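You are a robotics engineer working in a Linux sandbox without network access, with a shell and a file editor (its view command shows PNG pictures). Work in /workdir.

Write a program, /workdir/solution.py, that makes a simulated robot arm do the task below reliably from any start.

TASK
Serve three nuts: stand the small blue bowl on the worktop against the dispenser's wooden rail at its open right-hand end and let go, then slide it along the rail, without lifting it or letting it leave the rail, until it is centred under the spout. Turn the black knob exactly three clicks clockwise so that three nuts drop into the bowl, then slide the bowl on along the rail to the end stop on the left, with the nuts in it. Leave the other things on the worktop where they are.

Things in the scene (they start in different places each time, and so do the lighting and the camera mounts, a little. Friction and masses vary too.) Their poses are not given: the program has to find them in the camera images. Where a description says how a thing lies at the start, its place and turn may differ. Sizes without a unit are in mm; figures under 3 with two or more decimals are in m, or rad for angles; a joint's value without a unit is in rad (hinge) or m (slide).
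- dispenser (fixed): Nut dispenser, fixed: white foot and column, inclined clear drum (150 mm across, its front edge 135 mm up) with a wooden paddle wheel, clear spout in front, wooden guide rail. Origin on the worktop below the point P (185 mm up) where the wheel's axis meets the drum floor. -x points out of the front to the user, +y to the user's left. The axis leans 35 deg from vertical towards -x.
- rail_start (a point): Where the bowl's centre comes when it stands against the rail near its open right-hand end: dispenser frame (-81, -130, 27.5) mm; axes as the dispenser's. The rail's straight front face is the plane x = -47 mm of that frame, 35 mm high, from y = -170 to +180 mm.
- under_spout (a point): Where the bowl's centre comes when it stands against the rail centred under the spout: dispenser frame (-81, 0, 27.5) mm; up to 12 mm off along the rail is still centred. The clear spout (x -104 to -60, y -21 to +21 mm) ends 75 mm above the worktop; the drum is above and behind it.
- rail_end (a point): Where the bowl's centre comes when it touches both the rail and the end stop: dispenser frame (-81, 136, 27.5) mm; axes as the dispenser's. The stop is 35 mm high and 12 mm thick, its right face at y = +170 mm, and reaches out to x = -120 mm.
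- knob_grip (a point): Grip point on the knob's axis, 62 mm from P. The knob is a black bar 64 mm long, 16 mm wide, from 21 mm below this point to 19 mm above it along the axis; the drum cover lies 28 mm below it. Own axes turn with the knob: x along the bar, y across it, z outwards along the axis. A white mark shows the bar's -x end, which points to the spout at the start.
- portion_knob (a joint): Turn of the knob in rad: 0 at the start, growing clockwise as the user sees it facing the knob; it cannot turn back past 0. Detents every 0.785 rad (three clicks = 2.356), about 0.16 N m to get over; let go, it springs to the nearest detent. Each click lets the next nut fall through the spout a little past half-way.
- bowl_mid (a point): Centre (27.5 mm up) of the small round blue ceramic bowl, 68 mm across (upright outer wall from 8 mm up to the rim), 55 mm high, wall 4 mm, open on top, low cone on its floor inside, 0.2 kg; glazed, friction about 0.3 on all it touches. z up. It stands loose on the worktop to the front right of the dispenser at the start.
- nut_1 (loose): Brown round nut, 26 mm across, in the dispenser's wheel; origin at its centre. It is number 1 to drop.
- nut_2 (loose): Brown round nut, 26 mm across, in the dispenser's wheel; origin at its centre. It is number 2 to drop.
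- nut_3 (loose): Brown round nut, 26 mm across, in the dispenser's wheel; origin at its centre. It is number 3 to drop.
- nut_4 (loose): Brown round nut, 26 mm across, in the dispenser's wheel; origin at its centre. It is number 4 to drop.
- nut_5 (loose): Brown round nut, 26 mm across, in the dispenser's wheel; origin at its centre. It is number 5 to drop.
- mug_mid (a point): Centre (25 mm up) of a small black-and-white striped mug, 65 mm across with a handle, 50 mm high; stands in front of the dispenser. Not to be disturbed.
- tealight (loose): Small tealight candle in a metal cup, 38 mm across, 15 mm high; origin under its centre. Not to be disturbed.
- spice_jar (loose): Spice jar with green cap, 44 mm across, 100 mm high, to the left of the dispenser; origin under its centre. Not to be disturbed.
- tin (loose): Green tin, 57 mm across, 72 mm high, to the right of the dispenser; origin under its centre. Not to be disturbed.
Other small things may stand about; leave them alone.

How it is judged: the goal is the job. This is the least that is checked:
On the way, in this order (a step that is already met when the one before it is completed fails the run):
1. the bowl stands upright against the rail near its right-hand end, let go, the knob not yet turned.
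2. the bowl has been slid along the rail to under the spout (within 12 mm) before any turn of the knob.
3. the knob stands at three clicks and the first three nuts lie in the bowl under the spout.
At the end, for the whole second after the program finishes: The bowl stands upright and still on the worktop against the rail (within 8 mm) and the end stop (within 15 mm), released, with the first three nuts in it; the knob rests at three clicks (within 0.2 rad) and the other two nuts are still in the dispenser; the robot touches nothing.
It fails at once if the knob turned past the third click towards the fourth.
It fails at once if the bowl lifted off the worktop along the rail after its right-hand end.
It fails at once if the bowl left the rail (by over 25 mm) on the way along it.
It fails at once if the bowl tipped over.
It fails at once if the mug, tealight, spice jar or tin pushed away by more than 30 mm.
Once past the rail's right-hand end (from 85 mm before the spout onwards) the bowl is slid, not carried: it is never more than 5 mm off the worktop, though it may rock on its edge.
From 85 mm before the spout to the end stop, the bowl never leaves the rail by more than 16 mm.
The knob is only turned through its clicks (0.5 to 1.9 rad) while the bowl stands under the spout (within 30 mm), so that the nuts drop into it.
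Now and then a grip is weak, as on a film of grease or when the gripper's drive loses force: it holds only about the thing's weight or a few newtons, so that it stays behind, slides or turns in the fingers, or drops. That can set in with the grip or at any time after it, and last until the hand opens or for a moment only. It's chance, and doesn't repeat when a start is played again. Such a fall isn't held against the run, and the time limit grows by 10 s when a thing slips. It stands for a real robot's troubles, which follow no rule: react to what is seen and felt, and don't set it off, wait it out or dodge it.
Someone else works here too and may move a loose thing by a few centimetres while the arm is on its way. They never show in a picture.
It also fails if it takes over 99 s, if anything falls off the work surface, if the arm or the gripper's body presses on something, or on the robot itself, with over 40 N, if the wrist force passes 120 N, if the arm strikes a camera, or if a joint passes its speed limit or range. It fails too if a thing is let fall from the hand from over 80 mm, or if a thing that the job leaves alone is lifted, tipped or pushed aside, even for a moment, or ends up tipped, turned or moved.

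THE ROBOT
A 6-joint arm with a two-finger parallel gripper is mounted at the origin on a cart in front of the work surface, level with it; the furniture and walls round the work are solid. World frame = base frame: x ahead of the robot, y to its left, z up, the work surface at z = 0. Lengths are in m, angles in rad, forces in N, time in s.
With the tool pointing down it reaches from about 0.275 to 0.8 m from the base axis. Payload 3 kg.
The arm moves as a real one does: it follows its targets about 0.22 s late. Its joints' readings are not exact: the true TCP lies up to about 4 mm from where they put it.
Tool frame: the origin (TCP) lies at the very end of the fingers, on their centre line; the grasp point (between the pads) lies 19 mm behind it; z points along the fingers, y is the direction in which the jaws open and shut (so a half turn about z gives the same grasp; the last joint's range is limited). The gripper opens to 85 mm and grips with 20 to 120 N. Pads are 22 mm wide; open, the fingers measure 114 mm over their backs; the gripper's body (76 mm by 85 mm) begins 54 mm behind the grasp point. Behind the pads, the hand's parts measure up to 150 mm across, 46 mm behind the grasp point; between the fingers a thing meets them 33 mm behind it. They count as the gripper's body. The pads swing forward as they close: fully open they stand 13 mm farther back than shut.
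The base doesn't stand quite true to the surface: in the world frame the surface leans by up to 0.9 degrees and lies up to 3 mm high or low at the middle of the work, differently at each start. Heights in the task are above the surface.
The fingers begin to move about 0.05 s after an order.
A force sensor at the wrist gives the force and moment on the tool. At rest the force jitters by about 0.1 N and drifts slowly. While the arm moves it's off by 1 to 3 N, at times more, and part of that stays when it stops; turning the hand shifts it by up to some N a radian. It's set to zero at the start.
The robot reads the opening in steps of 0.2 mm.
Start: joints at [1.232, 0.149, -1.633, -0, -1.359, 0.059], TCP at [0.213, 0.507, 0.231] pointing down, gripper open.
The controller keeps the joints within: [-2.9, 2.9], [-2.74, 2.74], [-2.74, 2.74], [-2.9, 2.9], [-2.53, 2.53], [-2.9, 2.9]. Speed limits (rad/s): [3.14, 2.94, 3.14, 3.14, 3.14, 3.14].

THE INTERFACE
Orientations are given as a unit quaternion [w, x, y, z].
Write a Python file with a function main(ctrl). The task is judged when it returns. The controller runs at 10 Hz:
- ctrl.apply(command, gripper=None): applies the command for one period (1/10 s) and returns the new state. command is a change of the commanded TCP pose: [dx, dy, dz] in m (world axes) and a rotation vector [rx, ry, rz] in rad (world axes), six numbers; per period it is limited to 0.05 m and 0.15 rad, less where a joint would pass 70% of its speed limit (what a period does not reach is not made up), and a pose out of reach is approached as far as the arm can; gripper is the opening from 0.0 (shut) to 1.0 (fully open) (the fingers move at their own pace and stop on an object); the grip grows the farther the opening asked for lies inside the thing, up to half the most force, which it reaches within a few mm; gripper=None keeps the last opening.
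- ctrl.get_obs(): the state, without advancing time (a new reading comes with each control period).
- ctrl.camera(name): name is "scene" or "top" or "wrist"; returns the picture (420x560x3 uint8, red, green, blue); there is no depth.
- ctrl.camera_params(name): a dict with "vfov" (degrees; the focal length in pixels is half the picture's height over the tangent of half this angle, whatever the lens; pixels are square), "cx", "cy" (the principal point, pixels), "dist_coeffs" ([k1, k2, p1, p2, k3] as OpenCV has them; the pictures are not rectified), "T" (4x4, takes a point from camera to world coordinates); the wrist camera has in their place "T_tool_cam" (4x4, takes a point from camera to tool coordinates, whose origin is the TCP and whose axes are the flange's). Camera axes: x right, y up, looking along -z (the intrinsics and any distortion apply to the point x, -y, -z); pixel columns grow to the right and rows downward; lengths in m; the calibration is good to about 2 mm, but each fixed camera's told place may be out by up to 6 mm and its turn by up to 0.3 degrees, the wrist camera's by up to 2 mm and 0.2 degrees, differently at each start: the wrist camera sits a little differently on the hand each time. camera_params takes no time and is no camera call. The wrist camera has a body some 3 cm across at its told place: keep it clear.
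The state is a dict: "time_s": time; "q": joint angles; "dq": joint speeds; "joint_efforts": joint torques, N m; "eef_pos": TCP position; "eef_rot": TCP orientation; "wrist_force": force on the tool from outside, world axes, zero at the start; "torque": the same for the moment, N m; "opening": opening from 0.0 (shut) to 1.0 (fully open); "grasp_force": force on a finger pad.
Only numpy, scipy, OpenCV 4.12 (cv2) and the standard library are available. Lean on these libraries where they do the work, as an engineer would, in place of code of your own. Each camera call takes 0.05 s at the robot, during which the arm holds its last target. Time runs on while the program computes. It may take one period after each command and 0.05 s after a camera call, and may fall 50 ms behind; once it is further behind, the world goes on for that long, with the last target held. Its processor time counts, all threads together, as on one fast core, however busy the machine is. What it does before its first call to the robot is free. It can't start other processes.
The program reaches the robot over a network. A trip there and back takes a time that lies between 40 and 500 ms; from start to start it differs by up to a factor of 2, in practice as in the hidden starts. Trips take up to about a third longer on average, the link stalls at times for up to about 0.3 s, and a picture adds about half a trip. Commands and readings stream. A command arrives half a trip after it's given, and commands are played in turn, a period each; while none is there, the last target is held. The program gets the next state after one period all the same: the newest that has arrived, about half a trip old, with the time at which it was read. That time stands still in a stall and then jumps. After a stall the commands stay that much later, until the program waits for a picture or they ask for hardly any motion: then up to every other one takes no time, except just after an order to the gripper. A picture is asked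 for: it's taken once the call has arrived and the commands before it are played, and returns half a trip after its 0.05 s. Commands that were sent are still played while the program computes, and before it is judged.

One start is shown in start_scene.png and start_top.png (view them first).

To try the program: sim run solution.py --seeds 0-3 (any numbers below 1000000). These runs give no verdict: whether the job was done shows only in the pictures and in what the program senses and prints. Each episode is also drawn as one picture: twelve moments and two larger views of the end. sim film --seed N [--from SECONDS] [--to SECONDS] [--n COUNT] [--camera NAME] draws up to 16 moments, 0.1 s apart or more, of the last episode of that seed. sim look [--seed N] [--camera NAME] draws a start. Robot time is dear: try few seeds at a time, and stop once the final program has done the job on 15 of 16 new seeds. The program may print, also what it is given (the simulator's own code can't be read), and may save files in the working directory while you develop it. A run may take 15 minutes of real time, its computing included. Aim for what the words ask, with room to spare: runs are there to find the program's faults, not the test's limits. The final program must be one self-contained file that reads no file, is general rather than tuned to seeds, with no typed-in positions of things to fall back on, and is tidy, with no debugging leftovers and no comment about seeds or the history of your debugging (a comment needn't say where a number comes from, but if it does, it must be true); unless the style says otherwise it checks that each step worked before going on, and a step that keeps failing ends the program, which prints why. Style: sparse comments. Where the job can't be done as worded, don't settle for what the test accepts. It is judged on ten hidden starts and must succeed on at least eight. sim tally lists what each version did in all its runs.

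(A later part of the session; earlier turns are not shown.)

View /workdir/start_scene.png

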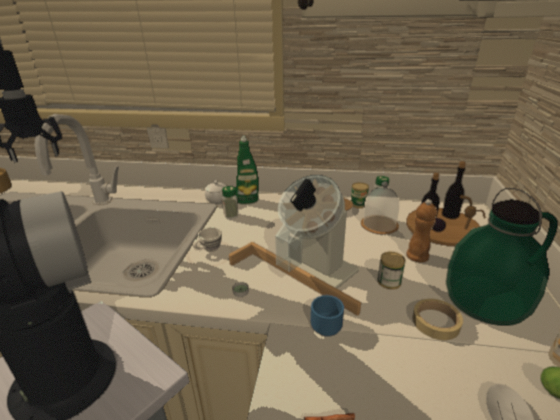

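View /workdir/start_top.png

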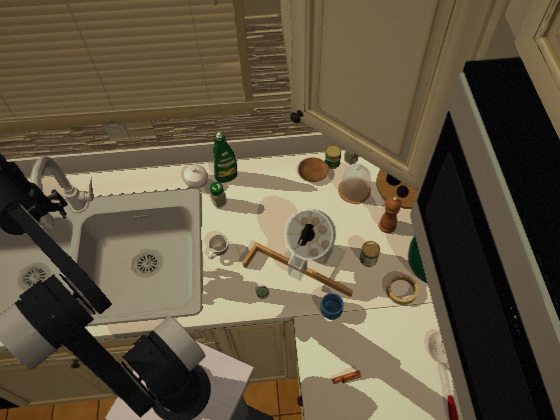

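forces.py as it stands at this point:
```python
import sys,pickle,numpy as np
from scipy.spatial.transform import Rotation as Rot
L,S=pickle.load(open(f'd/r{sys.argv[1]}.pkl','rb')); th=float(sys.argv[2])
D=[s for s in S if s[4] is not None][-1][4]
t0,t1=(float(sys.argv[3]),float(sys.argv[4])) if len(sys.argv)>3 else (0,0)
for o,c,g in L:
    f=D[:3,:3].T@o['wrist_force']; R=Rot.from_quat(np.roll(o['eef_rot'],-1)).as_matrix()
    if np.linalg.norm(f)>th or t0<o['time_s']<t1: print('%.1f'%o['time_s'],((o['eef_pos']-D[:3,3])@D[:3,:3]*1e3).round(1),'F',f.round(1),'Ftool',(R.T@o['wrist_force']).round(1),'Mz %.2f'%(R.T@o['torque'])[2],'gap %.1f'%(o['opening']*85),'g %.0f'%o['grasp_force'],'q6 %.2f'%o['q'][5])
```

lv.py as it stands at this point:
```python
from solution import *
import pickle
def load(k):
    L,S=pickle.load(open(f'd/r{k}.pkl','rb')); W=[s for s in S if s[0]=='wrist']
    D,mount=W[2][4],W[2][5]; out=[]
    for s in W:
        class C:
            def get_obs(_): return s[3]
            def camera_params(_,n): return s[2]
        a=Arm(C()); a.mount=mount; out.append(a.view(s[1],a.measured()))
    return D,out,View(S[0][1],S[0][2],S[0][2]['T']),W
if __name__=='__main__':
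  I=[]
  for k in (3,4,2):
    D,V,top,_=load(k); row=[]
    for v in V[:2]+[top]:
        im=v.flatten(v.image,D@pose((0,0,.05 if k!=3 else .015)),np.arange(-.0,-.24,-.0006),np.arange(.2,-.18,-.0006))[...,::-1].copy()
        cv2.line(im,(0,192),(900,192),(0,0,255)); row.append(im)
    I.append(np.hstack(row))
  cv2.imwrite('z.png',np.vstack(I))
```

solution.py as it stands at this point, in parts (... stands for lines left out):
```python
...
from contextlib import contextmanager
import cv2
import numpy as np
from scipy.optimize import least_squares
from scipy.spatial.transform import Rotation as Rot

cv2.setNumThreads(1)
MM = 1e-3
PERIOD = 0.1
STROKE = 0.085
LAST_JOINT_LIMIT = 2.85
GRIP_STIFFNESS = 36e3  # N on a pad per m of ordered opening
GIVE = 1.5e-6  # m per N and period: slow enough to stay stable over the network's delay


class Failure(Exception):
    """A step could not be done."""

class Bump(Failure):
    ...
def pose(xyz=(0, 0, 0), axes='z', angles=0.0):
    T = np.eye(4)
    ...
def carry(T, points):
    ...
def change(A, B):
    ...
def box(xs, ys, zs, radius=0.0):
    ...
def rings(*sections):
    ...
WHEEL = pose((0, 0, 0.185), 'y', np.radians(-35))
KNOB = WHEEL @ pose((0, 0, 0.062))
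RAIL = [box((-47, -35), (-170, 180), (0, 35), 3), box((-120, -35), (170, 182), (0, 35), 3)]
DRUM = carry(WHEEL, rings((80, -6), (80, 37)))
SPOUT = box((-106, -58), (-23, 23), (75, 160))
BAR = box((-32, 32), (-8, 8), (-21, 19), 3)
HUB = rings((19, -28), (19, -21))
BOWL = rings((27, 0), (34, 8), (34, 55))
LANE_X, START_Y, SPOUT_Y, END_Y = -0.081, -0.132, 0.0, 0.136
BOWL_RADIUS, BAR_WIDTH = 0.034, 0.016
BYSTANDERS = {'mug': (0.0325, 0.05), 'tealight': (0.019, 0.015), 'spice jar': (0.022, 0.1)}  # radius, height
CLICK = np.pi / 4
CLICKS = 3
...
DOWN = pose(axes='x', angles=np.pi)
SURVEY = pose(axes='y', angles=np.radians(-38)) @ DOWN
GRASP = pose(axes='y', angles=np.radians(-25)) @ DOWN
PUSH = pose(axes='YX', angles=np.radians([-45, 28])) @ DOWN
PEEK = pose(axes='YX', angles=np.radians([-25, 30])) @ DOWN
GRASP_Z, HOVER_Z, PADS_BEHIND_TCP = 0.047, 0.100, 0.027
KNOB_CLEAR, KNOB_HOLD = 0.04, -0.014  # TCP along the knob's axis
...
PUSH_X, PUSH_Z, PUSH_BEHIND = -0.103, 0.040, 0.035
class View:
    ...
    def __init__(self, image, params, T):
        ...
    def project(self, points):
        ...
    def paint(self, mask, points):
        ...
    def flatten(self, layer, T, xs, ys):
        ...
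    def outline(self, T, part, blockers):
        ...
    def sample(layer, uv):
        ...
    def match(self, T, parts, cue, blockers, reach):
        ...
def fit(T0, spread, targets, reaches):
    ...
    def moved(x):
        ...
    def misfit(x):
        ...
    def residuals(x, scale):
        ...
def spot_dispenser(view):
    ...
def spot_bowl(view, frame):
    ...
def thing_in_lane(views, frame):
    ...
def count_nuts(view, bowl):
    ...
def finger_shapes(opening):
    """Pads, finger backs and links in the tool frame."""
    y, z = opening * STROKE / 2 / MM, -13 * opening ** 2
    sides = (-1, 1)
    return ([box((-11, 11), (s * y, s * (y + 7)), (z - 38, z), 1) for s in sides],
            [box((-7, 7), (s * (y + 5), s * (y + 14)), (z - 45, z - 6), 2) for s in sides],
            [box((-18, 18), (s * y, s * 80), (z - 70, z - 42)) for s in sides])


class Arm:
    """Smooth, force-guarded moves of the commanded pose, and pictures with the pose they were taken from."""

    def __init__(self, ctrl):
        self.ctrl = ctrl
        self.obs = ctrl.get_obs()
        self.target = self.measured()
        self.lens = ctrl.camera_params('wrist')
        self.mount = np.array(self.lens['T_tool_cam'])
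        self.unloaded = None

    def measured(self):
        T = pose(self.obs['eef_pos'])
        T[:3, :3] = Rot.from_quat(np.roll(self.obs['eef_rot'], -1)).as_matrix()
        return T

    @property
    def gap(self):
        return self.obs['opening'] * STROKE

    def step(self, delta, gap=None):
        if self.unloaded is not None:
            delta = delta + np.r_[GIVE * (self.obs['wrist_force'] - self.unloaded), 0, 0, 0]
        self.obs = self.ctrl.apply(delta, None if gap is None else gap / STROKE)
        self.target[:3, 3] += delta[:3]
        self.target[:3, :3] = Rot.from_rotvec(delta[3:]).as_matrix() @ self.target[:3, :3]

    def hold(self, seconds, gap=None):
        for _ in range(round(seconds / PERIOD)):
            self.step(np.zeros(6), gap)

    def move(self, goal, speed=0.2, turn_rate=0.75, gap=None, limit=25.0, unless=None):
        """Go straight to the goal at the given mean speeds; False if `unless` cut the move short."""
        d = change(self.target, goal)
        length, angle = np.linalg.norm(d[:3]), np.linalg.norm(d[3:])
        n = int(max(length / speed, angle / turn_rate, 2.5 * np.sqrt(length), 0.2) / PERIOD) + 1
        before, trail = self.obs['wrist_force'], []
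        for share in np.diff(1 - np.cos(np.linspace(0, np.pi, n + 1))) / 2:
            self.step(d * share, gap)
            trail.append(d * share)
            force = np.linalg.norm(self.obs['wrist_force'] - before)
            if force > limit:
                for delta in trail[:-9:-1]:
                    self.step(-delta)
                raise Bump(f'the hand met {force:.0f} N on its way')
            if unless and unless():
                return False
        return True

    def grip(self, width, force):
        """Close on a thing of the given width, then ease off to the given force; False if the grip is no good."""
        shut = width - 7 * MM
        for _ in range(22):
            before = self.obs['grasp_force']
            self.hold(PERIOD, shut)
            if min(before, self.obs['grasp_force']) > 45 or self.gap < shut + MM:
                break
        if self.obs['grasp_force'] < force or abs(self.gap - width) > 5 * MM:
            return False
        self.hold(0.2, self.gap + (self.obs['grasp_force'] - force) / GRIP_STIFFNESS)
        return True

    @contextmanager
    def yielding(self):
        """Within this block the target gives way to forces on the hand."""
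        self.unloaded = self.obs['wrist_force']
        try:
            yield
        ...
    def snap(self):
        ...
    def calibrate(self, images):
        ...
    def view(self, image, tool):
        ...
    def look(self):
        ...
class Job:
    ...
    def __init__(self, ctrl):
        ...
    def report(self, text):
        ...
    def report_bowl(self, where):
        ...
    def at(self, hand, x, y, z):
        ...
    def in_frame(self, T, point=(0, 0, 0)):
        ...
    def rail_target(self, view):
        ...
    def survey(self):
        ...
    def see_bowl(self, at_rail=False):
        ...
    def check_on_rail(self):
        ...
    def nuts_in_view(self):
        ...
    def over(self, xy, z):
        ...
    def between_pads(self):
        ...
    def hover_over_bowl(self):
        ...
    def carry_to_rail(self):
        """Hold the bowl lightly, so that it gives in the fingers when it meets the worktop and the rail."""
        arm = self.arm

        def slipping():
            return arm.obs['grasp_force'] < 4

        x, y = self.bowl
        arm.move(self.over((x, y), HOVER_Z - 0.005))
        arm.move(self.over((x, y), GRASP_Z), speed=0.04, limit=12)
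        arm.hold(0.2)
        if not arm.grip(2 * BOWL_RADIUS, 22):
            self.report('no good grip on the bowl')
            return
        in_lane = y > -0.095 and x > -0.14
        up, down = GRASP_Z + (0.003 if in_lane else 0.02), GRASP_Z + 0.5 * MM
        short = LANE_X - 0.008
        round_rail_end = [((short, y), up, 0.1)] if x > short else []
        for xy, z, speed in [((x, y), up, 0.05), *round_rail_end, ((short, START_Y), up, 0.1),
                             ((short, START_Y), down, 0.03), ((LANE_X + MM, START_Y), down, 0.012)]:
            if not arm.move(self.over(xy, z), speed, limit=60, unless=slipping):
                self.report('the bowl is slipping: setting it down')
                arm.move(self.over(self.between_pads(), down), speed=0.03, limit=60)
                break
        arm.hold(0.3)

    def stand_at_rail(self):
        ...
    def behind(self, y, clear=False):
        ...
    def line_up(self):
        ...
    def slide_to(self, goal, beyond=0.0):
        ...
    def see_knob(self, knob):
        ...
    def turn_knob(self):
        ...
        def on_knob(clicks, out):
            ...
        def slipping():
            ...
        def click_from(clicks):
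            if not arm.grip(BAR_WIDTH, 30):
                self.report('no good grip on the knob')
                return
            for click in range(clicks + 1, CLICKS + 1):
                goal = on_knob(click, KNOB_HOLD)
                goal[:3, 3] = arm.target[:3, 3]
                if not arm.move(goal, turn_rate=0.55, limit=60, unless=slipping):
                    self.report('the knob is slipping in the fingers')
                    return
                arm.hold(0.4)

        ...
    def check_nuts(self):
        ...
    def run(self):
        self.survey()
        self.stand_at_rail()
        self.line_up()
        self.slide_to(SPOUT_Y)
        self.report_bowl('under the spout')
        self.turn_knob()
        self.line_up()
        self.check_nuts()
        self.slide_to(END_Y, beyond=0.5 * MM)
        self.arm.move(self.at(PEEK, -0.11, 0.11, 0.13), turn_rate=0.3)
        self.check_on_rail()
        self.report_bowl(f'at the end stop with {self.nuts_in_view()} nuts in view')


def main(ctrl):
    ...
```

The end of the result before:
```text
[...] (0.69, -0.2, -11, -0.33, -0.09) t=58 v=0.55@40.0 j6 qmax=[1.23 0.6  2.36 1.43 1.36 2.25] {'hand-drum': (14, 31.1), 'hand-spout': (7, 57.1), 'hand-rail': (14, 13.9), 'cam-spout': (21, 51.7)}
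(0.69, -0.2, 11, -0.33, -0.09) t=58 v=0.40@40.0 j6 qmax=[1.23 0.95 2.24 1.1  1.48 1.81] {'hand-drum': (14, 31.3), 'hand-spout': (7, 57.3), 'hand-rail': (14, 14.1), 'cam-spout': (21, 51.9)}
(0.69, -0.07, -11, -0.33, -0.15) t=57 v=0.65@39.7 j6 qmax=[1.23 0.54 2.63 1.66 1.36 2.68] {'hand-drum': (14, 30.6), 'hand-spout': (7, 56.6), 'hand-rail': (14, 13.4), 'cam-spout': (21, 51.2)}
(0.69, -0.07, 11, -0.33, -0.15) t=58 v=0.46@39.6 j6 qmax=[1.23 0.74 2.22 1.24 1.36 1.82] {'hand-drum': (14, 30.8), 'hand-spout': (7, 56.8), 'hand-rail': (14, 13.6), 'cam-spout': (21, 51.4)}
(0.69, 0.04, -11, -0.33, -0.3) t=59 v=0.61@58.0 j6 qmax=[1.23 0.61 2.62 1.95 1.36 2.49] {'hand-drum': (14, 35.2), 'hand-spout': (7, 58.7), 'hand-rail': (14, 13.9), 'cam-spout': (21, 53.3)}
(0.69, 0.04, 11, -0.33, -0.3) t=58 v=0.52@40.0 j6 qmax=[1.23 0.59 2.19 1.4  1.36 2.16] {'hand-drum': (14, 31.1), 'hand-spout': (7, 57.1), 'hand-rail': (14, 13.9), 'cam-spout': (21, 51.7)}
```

```bash
cd /workdir; sed -i 's/self.at(PEEK, -0.11, 0.11, 0.13)/self.at(PEEK, -0.12, 0.125, 0.135)/' solution.py; cat solution.py logger.txt > dev.py; for s in 6 25 40 20; do sim run dev.py --seeds $s-$s; done; sim tally | tail -2
```

```text
seed 6: ran (34.19 s, 0.42 s of it while the program computed)
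  peaks (forces smoothed over 0.04 s; joint_speed as a share of its limit): {'wrist_N': 19.77, 'joint_speed': 0.36}
  printed:
      5.4 s  dispenser found (98% of its outline fits)
      9.9 s  the bowl is slipping: setting it down
     12.4 s  the bowl is not at the rail yet
     16.1 s  the bowl is slipping: setting it down
     18.4 s  the bowl is not at the rail yet
     22.9 s  the bowl is slipping: setting it down
     26.3 s  the bowl is not at the rail yet
     30.4 s  the bowl is slipping: setting it down
     32.8 s  the bowl is not at the rail yet
    Stopped: the bowl could not be stood against the rail
    log 5
seed 6 drawn, picture: /workdir/pics/film_9_6.png
1 run
seed 25: ran (33.42 s, 0.17 s of it while the program computed)
  peaks (forces smoothed over 0.04 s; joint_speed as a share of its limit): {'wrist_N': 16.37, 'joint_speed': 0.29}
  printed:
      6.2 s  dispenser found (100% of its outline fits)
     11.1 s  the bowl is slipping: setting it down
     13.5 s  the bowl is not at the rail yet
     17.1 s  the bowl is slipping: setting it down
     19.5 s  the bowl is not at the rail yet
     23.7 s  the bowl is slipping: setting it down
     26.1 s  the bowl is not at the rail yet
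     29.6 s  the bowl is slipping: setting it down
     32.1 s  the bowl is not at the rail yet
    Stopped: the bowl could not be stood against the rail
    log 6
seed 25 drawn, picture: /workdir/pics/film_10_25.png
1 run
seed 40: ran (64.75 s, 1.32 s of it while the program computed)
  peaks (forces smoothed over 0.04 s; joint_speed as a share of its limit): {'wrist_N': 34.83, 'joint_speed': 0.61}
  printed:
      5.3 s  dispenser found (95% of its outline fits)
     17.7 s  bowl let go at the rail: -0.4 mm off the rail, -131.6 mm along it
     28.4 s  bowl under the spout: -0.2 mm off the rail, 0.5 mm along it
     42.0 s  knob at 3 clicks
     63.2 s  bowl at the end stop with 3 nuts in view: 0.2 mm off the rail, 135.7 mm along it
    log 7
seed 40 drawn, picture: /workdir/pics/film_11_40.png
1 run
seed 20: ran (34.56 s, 0.33 s of it while the program computed)
  peaks (forces smoothed over 0.04 s; joint_speed as a share of its limit): {'wrist_N': 24.45, 'joint_speed': 0.29}; upsets: ['bowl was moved 26 mm at 6.8 s']
  printed:
      5.9 s  dispenser found (99% of its outline fits)
     11.9 s  the bowl is slipping: setting it down
     14.4 s  the bowl is not at the rail yet
     17.9 s  the bowl is slipping: setting it down
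     20.4 s  the bowl is not at the rail yet
     24.3 s  the bowl is slipping: setting it down
     26.8 s  the bowl is not at the rail yet
     30.6 s  the bowl is slipping: setting it down
     33.2 s  the bowl is not at the rail yet
    Stopped: the bowl could not be stood against the rail
    log 8
seed 20 drawn, picture: /workdir/pics/film_12_20.png
1 run
version 7, dev.py: 4 runs, on seeds 6,20,25,40; peak wrist force 35 N, highest fall 91 mm, largest shift of a thing to be left alone 0 mm
The program as it stands hasn't run.
```

```bash
cd /workdir; python3 - <<'E'
import pickle,numpy as np
for k,t0,t1 in ((5,8.9,10.3),(6,10,11.3),(7,10.5,12.5),(8,10.9,12.1),(3,10.6,11.8)):
    L,S=pickle.load(open(f'd/r{k}.pkl','rb')); print(k)
    for o,c,g in L:
        if t0<o['time_s']<t1: print('  %.2f cmd %s gap %.2f F %.1f z %.1f'%(o['time_s'],g and round(g*85,2),o['opening']*85,o['grasp_force'],o['eef_pos'][2]*1e3),o['wrist_force'].round(1))
E
```

```text
5
  9.00 cmd None gap 84.98 F 0.0 z 30.3 [0.5 0.2 0.7]
  9.09 cmd None gap 84.98 F 0.0 z 27.1 [ 0.5 -0.1  0.2]
  9.19 cmd None gap 84.98 F 0.0 z 25.0 [ 0.1 -0.6  0.4]
  9.28 cmd 61.0 gap 84.98 F 0.0 z 24.2 [ 0.1 -0.6  0.1]
  9.38 cmd 61.0 gap 78.51 F 0.0 z 23.8 [ 0.3 -0.7  0.1]
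  9.49 cmd 61.0 gap 65.12 F 67.8 z 24.0 [ 5.2 -5.1  4.2]
  9.60 cmd 61.0 gap 65.12 F 70.2 z 23.9 [-5.1 -0.3 19.3]
  9.70 cmd 66.46 gap 65.12 F 70.2 z 23.9 [-5.1 -0.3 19.3]
  9.78 cmd 66.46 gap 66.50 F 0.0 z 23.6 [-0.2  0.  -0.1]
  9.89 cmd None gap 66.50 F 0.0 z 23.5 [ 0.2 -0.3  0.3]
  9.98 cmd None gap 66.50 F 0.0 z 23.5 [ 0.2 -0.3  0.2]
  10.10 cmd None gap 66.50 F 0.0 z 23.5 [ 0.1 -0.2  0.3]
  10.19 cmd None gap 66.50 F 0.0 z 23.5 [ 0.1 -0.3  0.4]
  10.29 cmd None gap 66.50 F 0.0 z 23.5 [ 0.2 -0.2  0.2]
6
  10.05 cmd None gap 84.98 F 0.0 z 31.1 [-0.5  0.3  0.5]
  10.17 cmd 61.0 gap 84.98 F 0.0 z 27.0 [ 0.2  0.1 -0.2]
  10.27 cmd 61.0 gap 84.98 F 0.0 z 24.8 [-0.   0.4  0.2]
  10.36 cmd 61.0 gap 82.67 F 0.0 z 23.7 [ 0.1  0.3 -0.1]
  10.46 cmd 61.0 gap 69.50 F 0.0 z 23.3 [-0.4  0.1  0.3]
  10.57 cmd 61.0 gap 65.12 F 69.9 z 23.6 [-3.8  1.3 16.2]
  10.64 cmd 61.0 gap 65.12 F 69.9 z 23.5 [-3.9  1.3 16.1]
  10.76 cmd 66.45 gap 65.12 F 69.9 z 23.6 [-3.9  1.2 16. ]
  10.86 cmd 66.45 gap 65.12 F 69.9 z 23.6 [-3.9  1.3 16.1]
  10.96 cmd None gap 66.27 F 7.4 z 23.2 [-0.9  1.8 -1.4]
  11.06 cmd None gap 66.50 F 0.3 z 23.1 [-0.3 -0.4  0.4]
  11.17 cmd None gap 66.50 F 0.3 z 23.0 [-0.3 -0.4  0.6]
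  11.27 cmd None gap 66.50 F 0.3 z 23.0 [-0.4 -0.4  0.6]
7
  10.59 cmd 68.61 gap 68.58 F 14.3 z 25.3 [ 0.8 -0.3  0.5]
  10.70 cmd None gap 68.58 F 13.3 z 25.3 [ 0.5 -0.3  0. ]
  10.80 cmd None gap 68.58 F 13.3 z 25.3 [ 0.6 -0.3  0.1]
  10.89 cmd None gap 68.58 F 13.3 z 25.3 [ 0.5 -0.3  0.1]
  11.00 cmd None gap 68.58 F 13.2 z 25.5 [ 0.5  0.  -2.3]
  11.08 cmd None gap 68.58 F 13.2 z 28.1 [ 1.  -0.7 -2.6]
  11.20 cmd None gap 68.58 F 13.2 z 35.2 [ 0.7  0.  -1.8]
  11.28 cmd None gap 68.58 F 13.2 z 39.4 [ 0.6 -0.7 -1.5]
  11.38 cmd None gap 68.58 F 13.2 z 42.1 [ 0.7  0.3 -1.6]
  11.50 cmd None gap 68.58 F 13.2 z 43.6 [-0.4 -0.3 -1.7]
  11.59 cmd None gap 68.58 F 13.2 z 44.4 [-0.  -0.5 -1.8]
  11.70 cmd None gap 68.58 F 13.2 z 45.5 [ 0.4 -0.9 -1.4]
  11.79 cmd None gap 68.58 F 13.2 z 45.4 [-0.2 -1.4 -2. ]
  11.89 cmd None gap 68.58 F 13.2 z 44.9 [-0.6 -0.4 -1.7]
  12.00 cmd None gap 68.58 F 13.2 z 44.7 [-0.3 -0.4 -2. ]
  12.09 cmd None gap 68.58 F 13.2 z 44.6 [-0.1 -0.4 -1.9]
  12.20 cmd None gap 68.58 F 13.2 z 44.4 [-1.1 -0.1 -1.2]
  12.28 cmd None gap 68.58 F 13.2 z 44.3 [ 0.1 -0.2 -1.5]
  12.39 cmd None gap 68.58 F 13.2 z 44.2 [ 0.  -0.4 -2.1]
  12.49 cmd None gap 68.58 F 13.2 z 44.0 [ 0.5  0.4 -2.4]
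8
  10.96 cmd None gap 84.98 F 0.0 z 31.7 [ 0.6 -0.3 -0.2]
  11.03 cmd None gap 84.98 F 0.0 z 28.5 [ 0.6 -0.6 -0.2]
  11.16 cmd None gap 84.98 F 0.0 z 24.8 [0.5 0.2 0.5]
  11.24 cmd 61.0 gap 84.98 F 0.0 z 23.5 [ 0.2 -0.1  0.5]
  11.34 cmd 61.0 gap 84.98 F 0.0 z 22.9 [0.2 0.  0.5]
  11.46 cmd 61.0 gap 70.66 F 0.0 z 22.6 [ 0.4 -0.2  0.4]
  11.55 cmd 61.0 gap 65.12 F 65.1 z 22.8 [-5.2  0.4 25.1]
  11.66 cmd 61.0 gap 65.12 F 65.2 z 22.8 [-5.3  0.3 24.2]
  11.76 cmd 66.32 gap 65.12 F 65.2 z 22.8 [-5.1  0.4 24.1]
  11.86 cmd 66.32 gap 65.58 F 29.6 z 22.7 [ 2.6 -2.4  0.6]
  11.95 cmd None gap 66.27 F 0.0 z 22.6 [-0.1  0.2  0.2]
  12.06 cmd None gap 66.27 F 0.0 z 22.6 [ 0.  -0.1  0.4]
3
  10.63 cmd None gap 84.98 F 0.0 z 31.7 [-0.1  0.5  0.3]
  10.74 cmd None gap 84.98 F 0.0 z 27.0 [0.1 0.7 0.1]
  10.84 cmd None gap 84.98 F 0.0 z 23.6 [ 0.3  0.3 -0.2]
  10.93 cmd None gap 84.98 F 0.0 z 21.4 [0.4 0.6 0.1]
  11.01 cmd 60.0 gap 84.98 F 0.0 z 20.1 [ 0.1  0.6 -0. ]
  11.11 cmd 60.0 gap 84.98 F 0.0 z 19.4 [-0.1  0.5  0.1]
  11.22 cmd 60.0 gap 73.89 F 0.0 z 19.1 [-0.1  0.3  0.3]
  11.32 cmd 60.0 gap 66.73 F 63.2 z 19.4 [-5.4  3.  31.4]
  11.43 cmd 60.0 gap 66.73 F 63.1 z 19.4 [-7.3  2.2 30.6]
  11.53 cmd 60.0 gap 66.73 F 63.1 z 19.4 [-7.2  2.3 30.7]
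  11.63 cmd 65.53 gap 66.73 F 63.1 z 19.4 [-7.4  2.2 30.6]
  11.74 cmd 65.53 gap 66.73 F 63.1 z 19.4 [-7.3  2.2 30.7]
```

```bash
cd /workdir; python3 forces.py 7 9 | cut -c1-120 | awk 'NR<8||NR%4==0'; python3 - <<'E'
s=open('solution.py').read()
i=s.index("    def grip(");j=s.index("    @contextmanager")
s=s[:i]+'''    def grip(self, width):
        """Close firmly on a thing of the given width; False if the grip is no good."""
        shut = width - 8 * MM
        for _ in range(22):
            before = self.obs['grasp_force']
            self.hold(PERIOD, shut)
            if min(before, self.obs['grasp_force']) > 45:
                return abs(self.gap - width) < 5 * MM
            if self.gap < shut + MM:
                break
        return False

    def ease(self, force):
        """Relax a firm grip to about the given force, without falling below it."""
        order = self.gap
        for _ in range(2):
            felt = self.obs['grasp_force']
            if felt < force + 10:
                return
            order += (felt - force) / GRIP_STIFFNESS
            for _ in range(12):
                self.hold(PERIOD, order)
                if self.obs['grasp_force'] < felt - 3:
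                    break
            self.hold(0.2)

'''+s[j:]
s=s.replace("GRIP_STIFFNESS = 36e3  # N on a pad per m of ordered opening","GRIP_STIFFNESS = 70e3  # upper bound, in N on a pad per m of ordered opening")
s=s.replace("arm.grip(2 * BOWL_RADIUS, 22)","arm.grip(2 * BOWL_RADIUS)").replace("arm.grip(BAR_WIDTH, 30)","arm.grip(BAR_WIDTH)")
s=s.replace('''                return
            for click in''','''                return
            arm.ease(30)
            for click in''')
s=s.replace('''        """Hold the bowl lightly, so that it gives in the fingers when it meets the worktop and the rail."""
''','''        """Set the bowl down just short of the rail and slide it home, held lightly so that it can give."""
''')
s=s.replace('''        for xy, z, speed in [((x, y), up, 0.05), *round_rail_end, ((short, START_Y), up, 0.1),
                             ((short, START_Y), down, 0.03), ((LANE_X + MM, START_Y), down, 0.012)]:
            if not arm.move(self.over(xy, z), speed, limit=60, unless=slipping):
                self.report('the bowl is slipping: setting it down')
                arm.move(self.over(self.between_pads(), down), speed=0.03, limit=60)
                break
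        arm.hold(0.3)
''','''        way = [((x, y), up, 0.05), *round_rail_end, ((short, START_Y), up, 0.1)]
        held = all(arm.move(self.over(xy, z), speed, limit=60, unless=slipping) for xy, z, speed in way)
        arm.move(self.over(self.between_pads(), down), speed=0.03, limit=60)
        if held:
            arm.ease(22)
            arm.move(self.over((LANE_X + MM, START_Y), down), speed=0.012, limit=60)
        else:
            self.report('the bowl is slipping in the fingers')
        arm.hold(0.3)
''')
open('solution.py','w').write(s)
E
cat solution.py logger.txt > dev.py; sim run dev.py --seeds 6-6;  python3 forces.py 9 9 | cut -c1-120 | awk 'NR<14||NR%4==0'
```

```text
10.3 [-242.  -378.8   22.7] F [-11.1   9.1  32.5] Ftool [  3.4  -8.5 -34.4] Mz 0.04 gap 67.7 g 59 q6 -1.10
10.4 [-241.8 -379.    22.8] F [-9.3  4.1 33.4] Ftool [  5.6  -3.5 -34.2] Mz -0.04 gap 67.4 g 65 q6 -1.10
10.5 [-241.8 -379.    22.8] F [-9.3  3.9 33.4] Ftool [  5.6  -3.4 -34.3] Mz -0.04 gap 67.4 g 65 q6 -1.10
15.4 [ -75.5 -132.6   21.9] F [-4.3 -0.4 11.5] Ftool [  1.    0.5 -12.2] Mz -0.01 gap 68.6 g 14 q6 -0.06
15.5 [ -74.  -132.6   21.9] F [-3.6 -0.2  9.9] Ftool [  0.9   0.2 -10.5] Mz -0.01 gap 68.6 g 14 q6 -0.06
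15.6 [ -72.7 -132.6   21.9] F [-3.7 -0.1  9.4] Ftool [  0.7   0.2 -10.1] Mz -0.01 gap 68.6 g 14 q6 -0.06
15.7 [ -71.  -132.6   21.9] F [-3.2 -0.5  9.4] Ftool [ 1.1  0.6 -9.8] Mz -0.02 gap 68.6 g 14 q6 -0.06
15.8 [ -70.  -132.6   21.9] F [-3.5 -0.2  9.2] Ftool [ 0.7  0.3 -9.8] Mz 0.01 gap 68.6 g 14 q6 -0.06
34.3 [-26.9  -0.4 225.3] F [-17.1  -1.3  10.3] Ftool [ -8.1   1.3 -18.3] Mz 0.00 gap 15.2 g 63 q6 0.38
35.4 [-26.6  -0.4 225.2] F [-5.7 -5.5  7.2] Ftool [ 0.4  5.5 -9.2] Mz -0.19 gap 16.2 g 7 q6 0.54
seed 6: ran (50.48 s, 0.83 s of it while the program computed)
  peaks (forces smoothed over 0.04 s; joint_speed as a share of its limit): {'wrist_N': 21.46, 'joint_speed': 0.52}
  printed:
      5.4 s  dispenser found (98% of its outline fits)
     14.9 s  bowl let go at the rail: 0.8 mm off the rail, -131.1 mm along it
     25.6 s  bowl under the spout: 0.9 mm off the rail, 0.7 mm along it
     39.5 s  knob at 3 clicks
    Stopped: the bowl is not to be seen upright at the rail
    log 9
seed 6 drawn, picture: /workdir/pics/film_13_6.png
1 run
9.6 [-109.3  -96.2   22.8] F [ 0.1  1.1 14.2] Ftool [  6.4  -1.  -12.7] Mz 0.05 gap 65.1 g 69 q6 -1.09
9.7 [-109.3  -96.2   22.8] F [-5.2 -0.5 19.3] Ftool [  3.6  -1.1 -19.7] Mz 0.00 gap 65.1 g 70 q6 -1.09
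9.8 [-109.3  -96.2   22.8] F [-5.4 -0.3 19.2] Ftool [  3.4  -1.4 -19.6] Mz 0.02 gap 65.1 g 70 q6 -1.09
9.9 [-109.2  -96.2   22.8] F [-5.4 -0.3 19.3] Ftool [  3.4  -1.4 -19.7] Mz 0.01 gap 65.1 g 70 q6 -1.09
10.0 [-109.2  -96.2   22.8] F [-4.9 -0.2 18.4] Ftool [  3.5  -1.3 -18.7] Mz -0.02 gap 65.1 g 70 q6 -1.09
12.9 [ -70.1 -133.1   22.5] F [-9.3  3.3  5.7] Ftool [-6.  -3.1 -9.2] Mz -0.11 gap 65.8 g 11 q6 -0.55
13.0 [ -69.6 -133.1   22.4] F [-9.2  2.3  4.9] Ftool [-6.3 -2.1 -8.4] Mz -0.11 gap 65.8 g 11 q6 -0.55
13.1 [ -69.3 -133.1   22.3] F [-9.1  2.1  4.7] Ftool [-6.3 -1.9 -8.1] Mz -0.10 gap 65.8 g 11 q6 -0.55
31.5 [-27.3  -1.9 225.4] F [-12.8   0.2   7.4] Ftool [ -6.2  -0.2 -13.4] Mz -0.01 gap 15.2 g 62 q6 -0.05
31.6 [-27.3  -1.9 225.4] F [-13.    0.1   7.5] Ftool [ -6.3  -0.1 -13.6] Mz 0.00 gap 15.2 g 62 q6 -0.05
31.7 [-27.3  -1.9 225.5] F [-12.9   0.2   7.6] Ftool [ -6.2  -0.2 -13.6] Mz -0.02 gap 15.2 g 62 q6 -0.05
32.4 [-27.3  -1.9 225.3] F [-12.4  -0.2  11.5] Ftool [ -3.5   0.3 -16.6] Mz -0.07 gap 15.7 g 16 q6 -0.03
32.5 [-27.3  -1.9 225.4] F [-12.4  -0.6  11.5] Ftool [ -3.5   0.8 -16.5] Mz -0.11 gap 15.7 g 16 q6 -0.01
32.8 [-27.3  -1.9 225.3] F [-11.9  -2.4   9.9] Ftool [ -3.5   3.2 -14.9] Mz -0.23 gap 15.7 g 16 q6 0.15
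33.2 [-27.3  -2.  225.3] F [-15.2  -7.2  11.9] Ftool [ -1.4   9.  -18.5] Mz 0.04 gap 15.7 g 16 q6 0.46
33.6 [-27.3  -2.1 225.3] F [ -8.7 -10.1   4.2] Ftool [ 3.3 10.6 -8.4] Mz 0.01 gap 15.7 g 14 q6 0.69
34.0 [-27.4  -2.  225.2] F [ -8.1 -10.2   3.6] Ftool [ 4.  10.4 -7.6] Mz -0.03 gap 15.7 g 14 q6 0.73
34.4 [-27.4  -2.1 225.2] F [ -8.1 -10.4   3.1] Ftool [ 4.4 10.6 -7.2] Mz -0.11 gap 15.7 g 14 q6 0.78
34.8 [-27.4  -2.1 225.2] F [-11.3 -13.8   2.8] Ftool [ 8.2 13.4 -8.8] Mz -0.21 gap 15.7 g 15 q6 1.01
35.2 [-27.5  -2.1 225.1] F [-16.2 -14.    3.7] Ftool [ 11.5  13.7 -12.3] Mz 0.08 gap 15.7 g 15 q6 1.32
35.6 [-27.5  -2.1 225. ] F [-12.  -11.5  -2.8] Ftool [11.2 11.7 -4.6] Mz -0.01 gap 15.7 g 14 q6 1.50
36.0 [-27.5  -2.1 225. ] F [-12.6 -11.4  -2.5] Ftool [11.4 11.8 -5.2] Mz -0.03 gap 15.7 g 14 q6 1.52
36.4 [-27.5  -2.1 225. ] F [-13.7 -11.6  -2.6] Ftool [12.5 11.8 -5.7] Mz -0.15 gap 15.7 g 14 q6 1.60
36.8 [-27.6  -2.  225. ] F [-16.2 -11.5  -2.1] Ftool [15.  10.9 -7.5] Mz -0.21 gap 15.7 g 14 q6 1.79
37.2 [-27.6  -2.  225. ] F [-18.6  -9.7  -2.4] Ftool [16.9  9.4 -8.7] Mz 0.07 gap 15.7 g 15 q6 2.06
37.6 [-27.6  -2.  224.9] F [-15.4  -7.5  -3.7] Ftool [15.5  5.8 -5.8] Mz 0.01 gap 15.7 g 14 q6 2.27
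```

```bash
cd /workdir; cat > t5.py <<'E'
from lv import *
I=[]
for k,idx in ((9,(-6,-5,-2)),(7,(-7,-6,-5)),(2,(5,7,10))):
    D,V,top,W=load(k); row=[]
    for i in idx:
        v=V[i]; F=W[i][4]; r=spot_bowl(v,F)
        T,sh=fit(F@pose((-.081,0 if W[i][3]['time_s']>22 else -.13,0)),[.02,.02,0,0,0,0],[(v,[BOWL],'blue',[])],(30,12,5,4))
        print(k,round(W[i][3]['time_s'],1),r,carry(np.linalg.inv(F),T[:3,3]).round(4),round(sh,2),count_nuts(v,T))
        c=cv2.cvtColor(np.uint8(np.clip(128+v.cue['blue']*128,0,255)),cv2.COLOR_GRAY2BGR)
        row.append(np.hstack([v.image[100:380,110:430,::-1],c[100:380,110:430]]))
    I.append(np.hstack(row))
cv2.imwrite('z.png',np.vstack(I))
E
python3 t5.py
```

View /workdir/z.png

```text
9 24.6 [-0.083  0.002] [-0.082   0.0007 -0.    ] 0.99 0
9 29.5 None [-0.0823 -0.0013  0.    ] 0.67 1
9 48.5 None [-0.0829  0.0001  0.    ] 0.74 3
7 42.0 [-0.077  0.002] [-0.0792 -0.0011 -0.    ] 0.78 3
7 48.5 [-0.086 -0.004] [-0.0806  0.0011 -0.    ] 0.88 2
7 51.0 [-0.077  0.002] [-0.0815 -0.0001  0.    ] 0.74 3
2 19.1 [-0.074 -0.124] [-0.08  -0.131 -0.   ] 1.0 0
2 25.9 [-0.08   0.002] [-0.0807  0.0008 -0.    ] 0.89 0
2 47.0 [-0.086 -0.004] [-0.0806  0.0007 -0.    ] 0.87 3
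```

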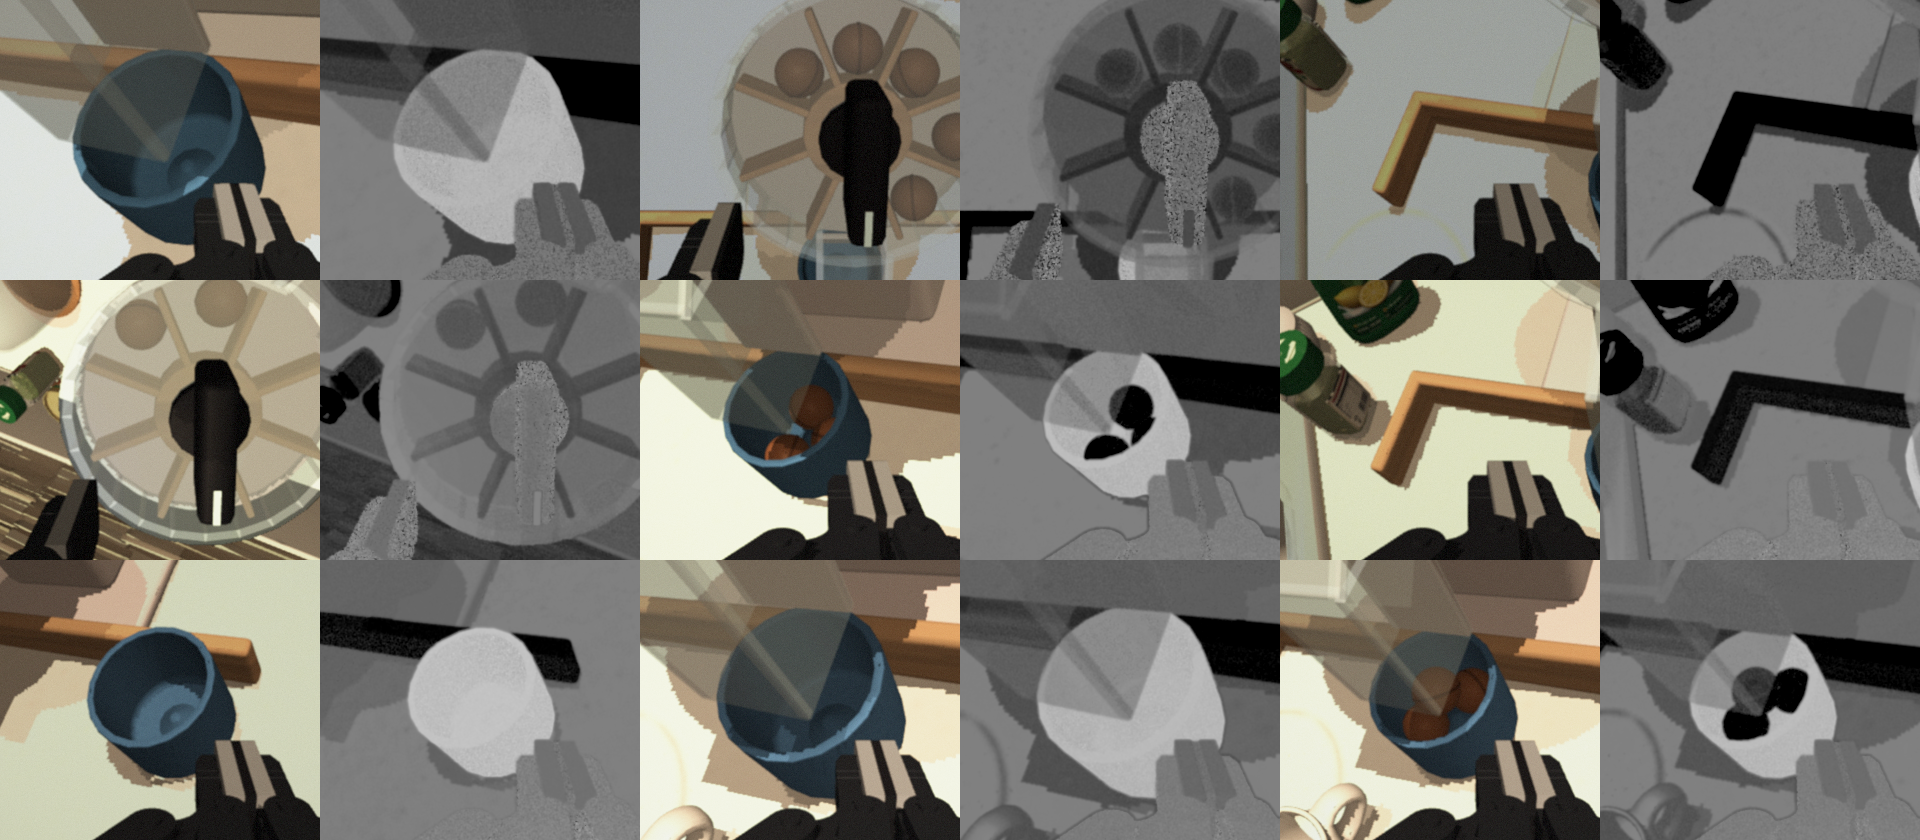

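```bash
cd /workdir; cat > t6.py <<'E'
from lv import *
I=[]
for k,idx in ((9,(-3,-2,-4)),(7,(-6,-5,-7))):
    D,V,top,W=load(k)
    I.append(np.hstack([V[i].image[...,::-1] for i in idx]))
cv2.imwrite('z.png',np.vstack(I))
E
python3 t6.py
```

View /workdir/z.png

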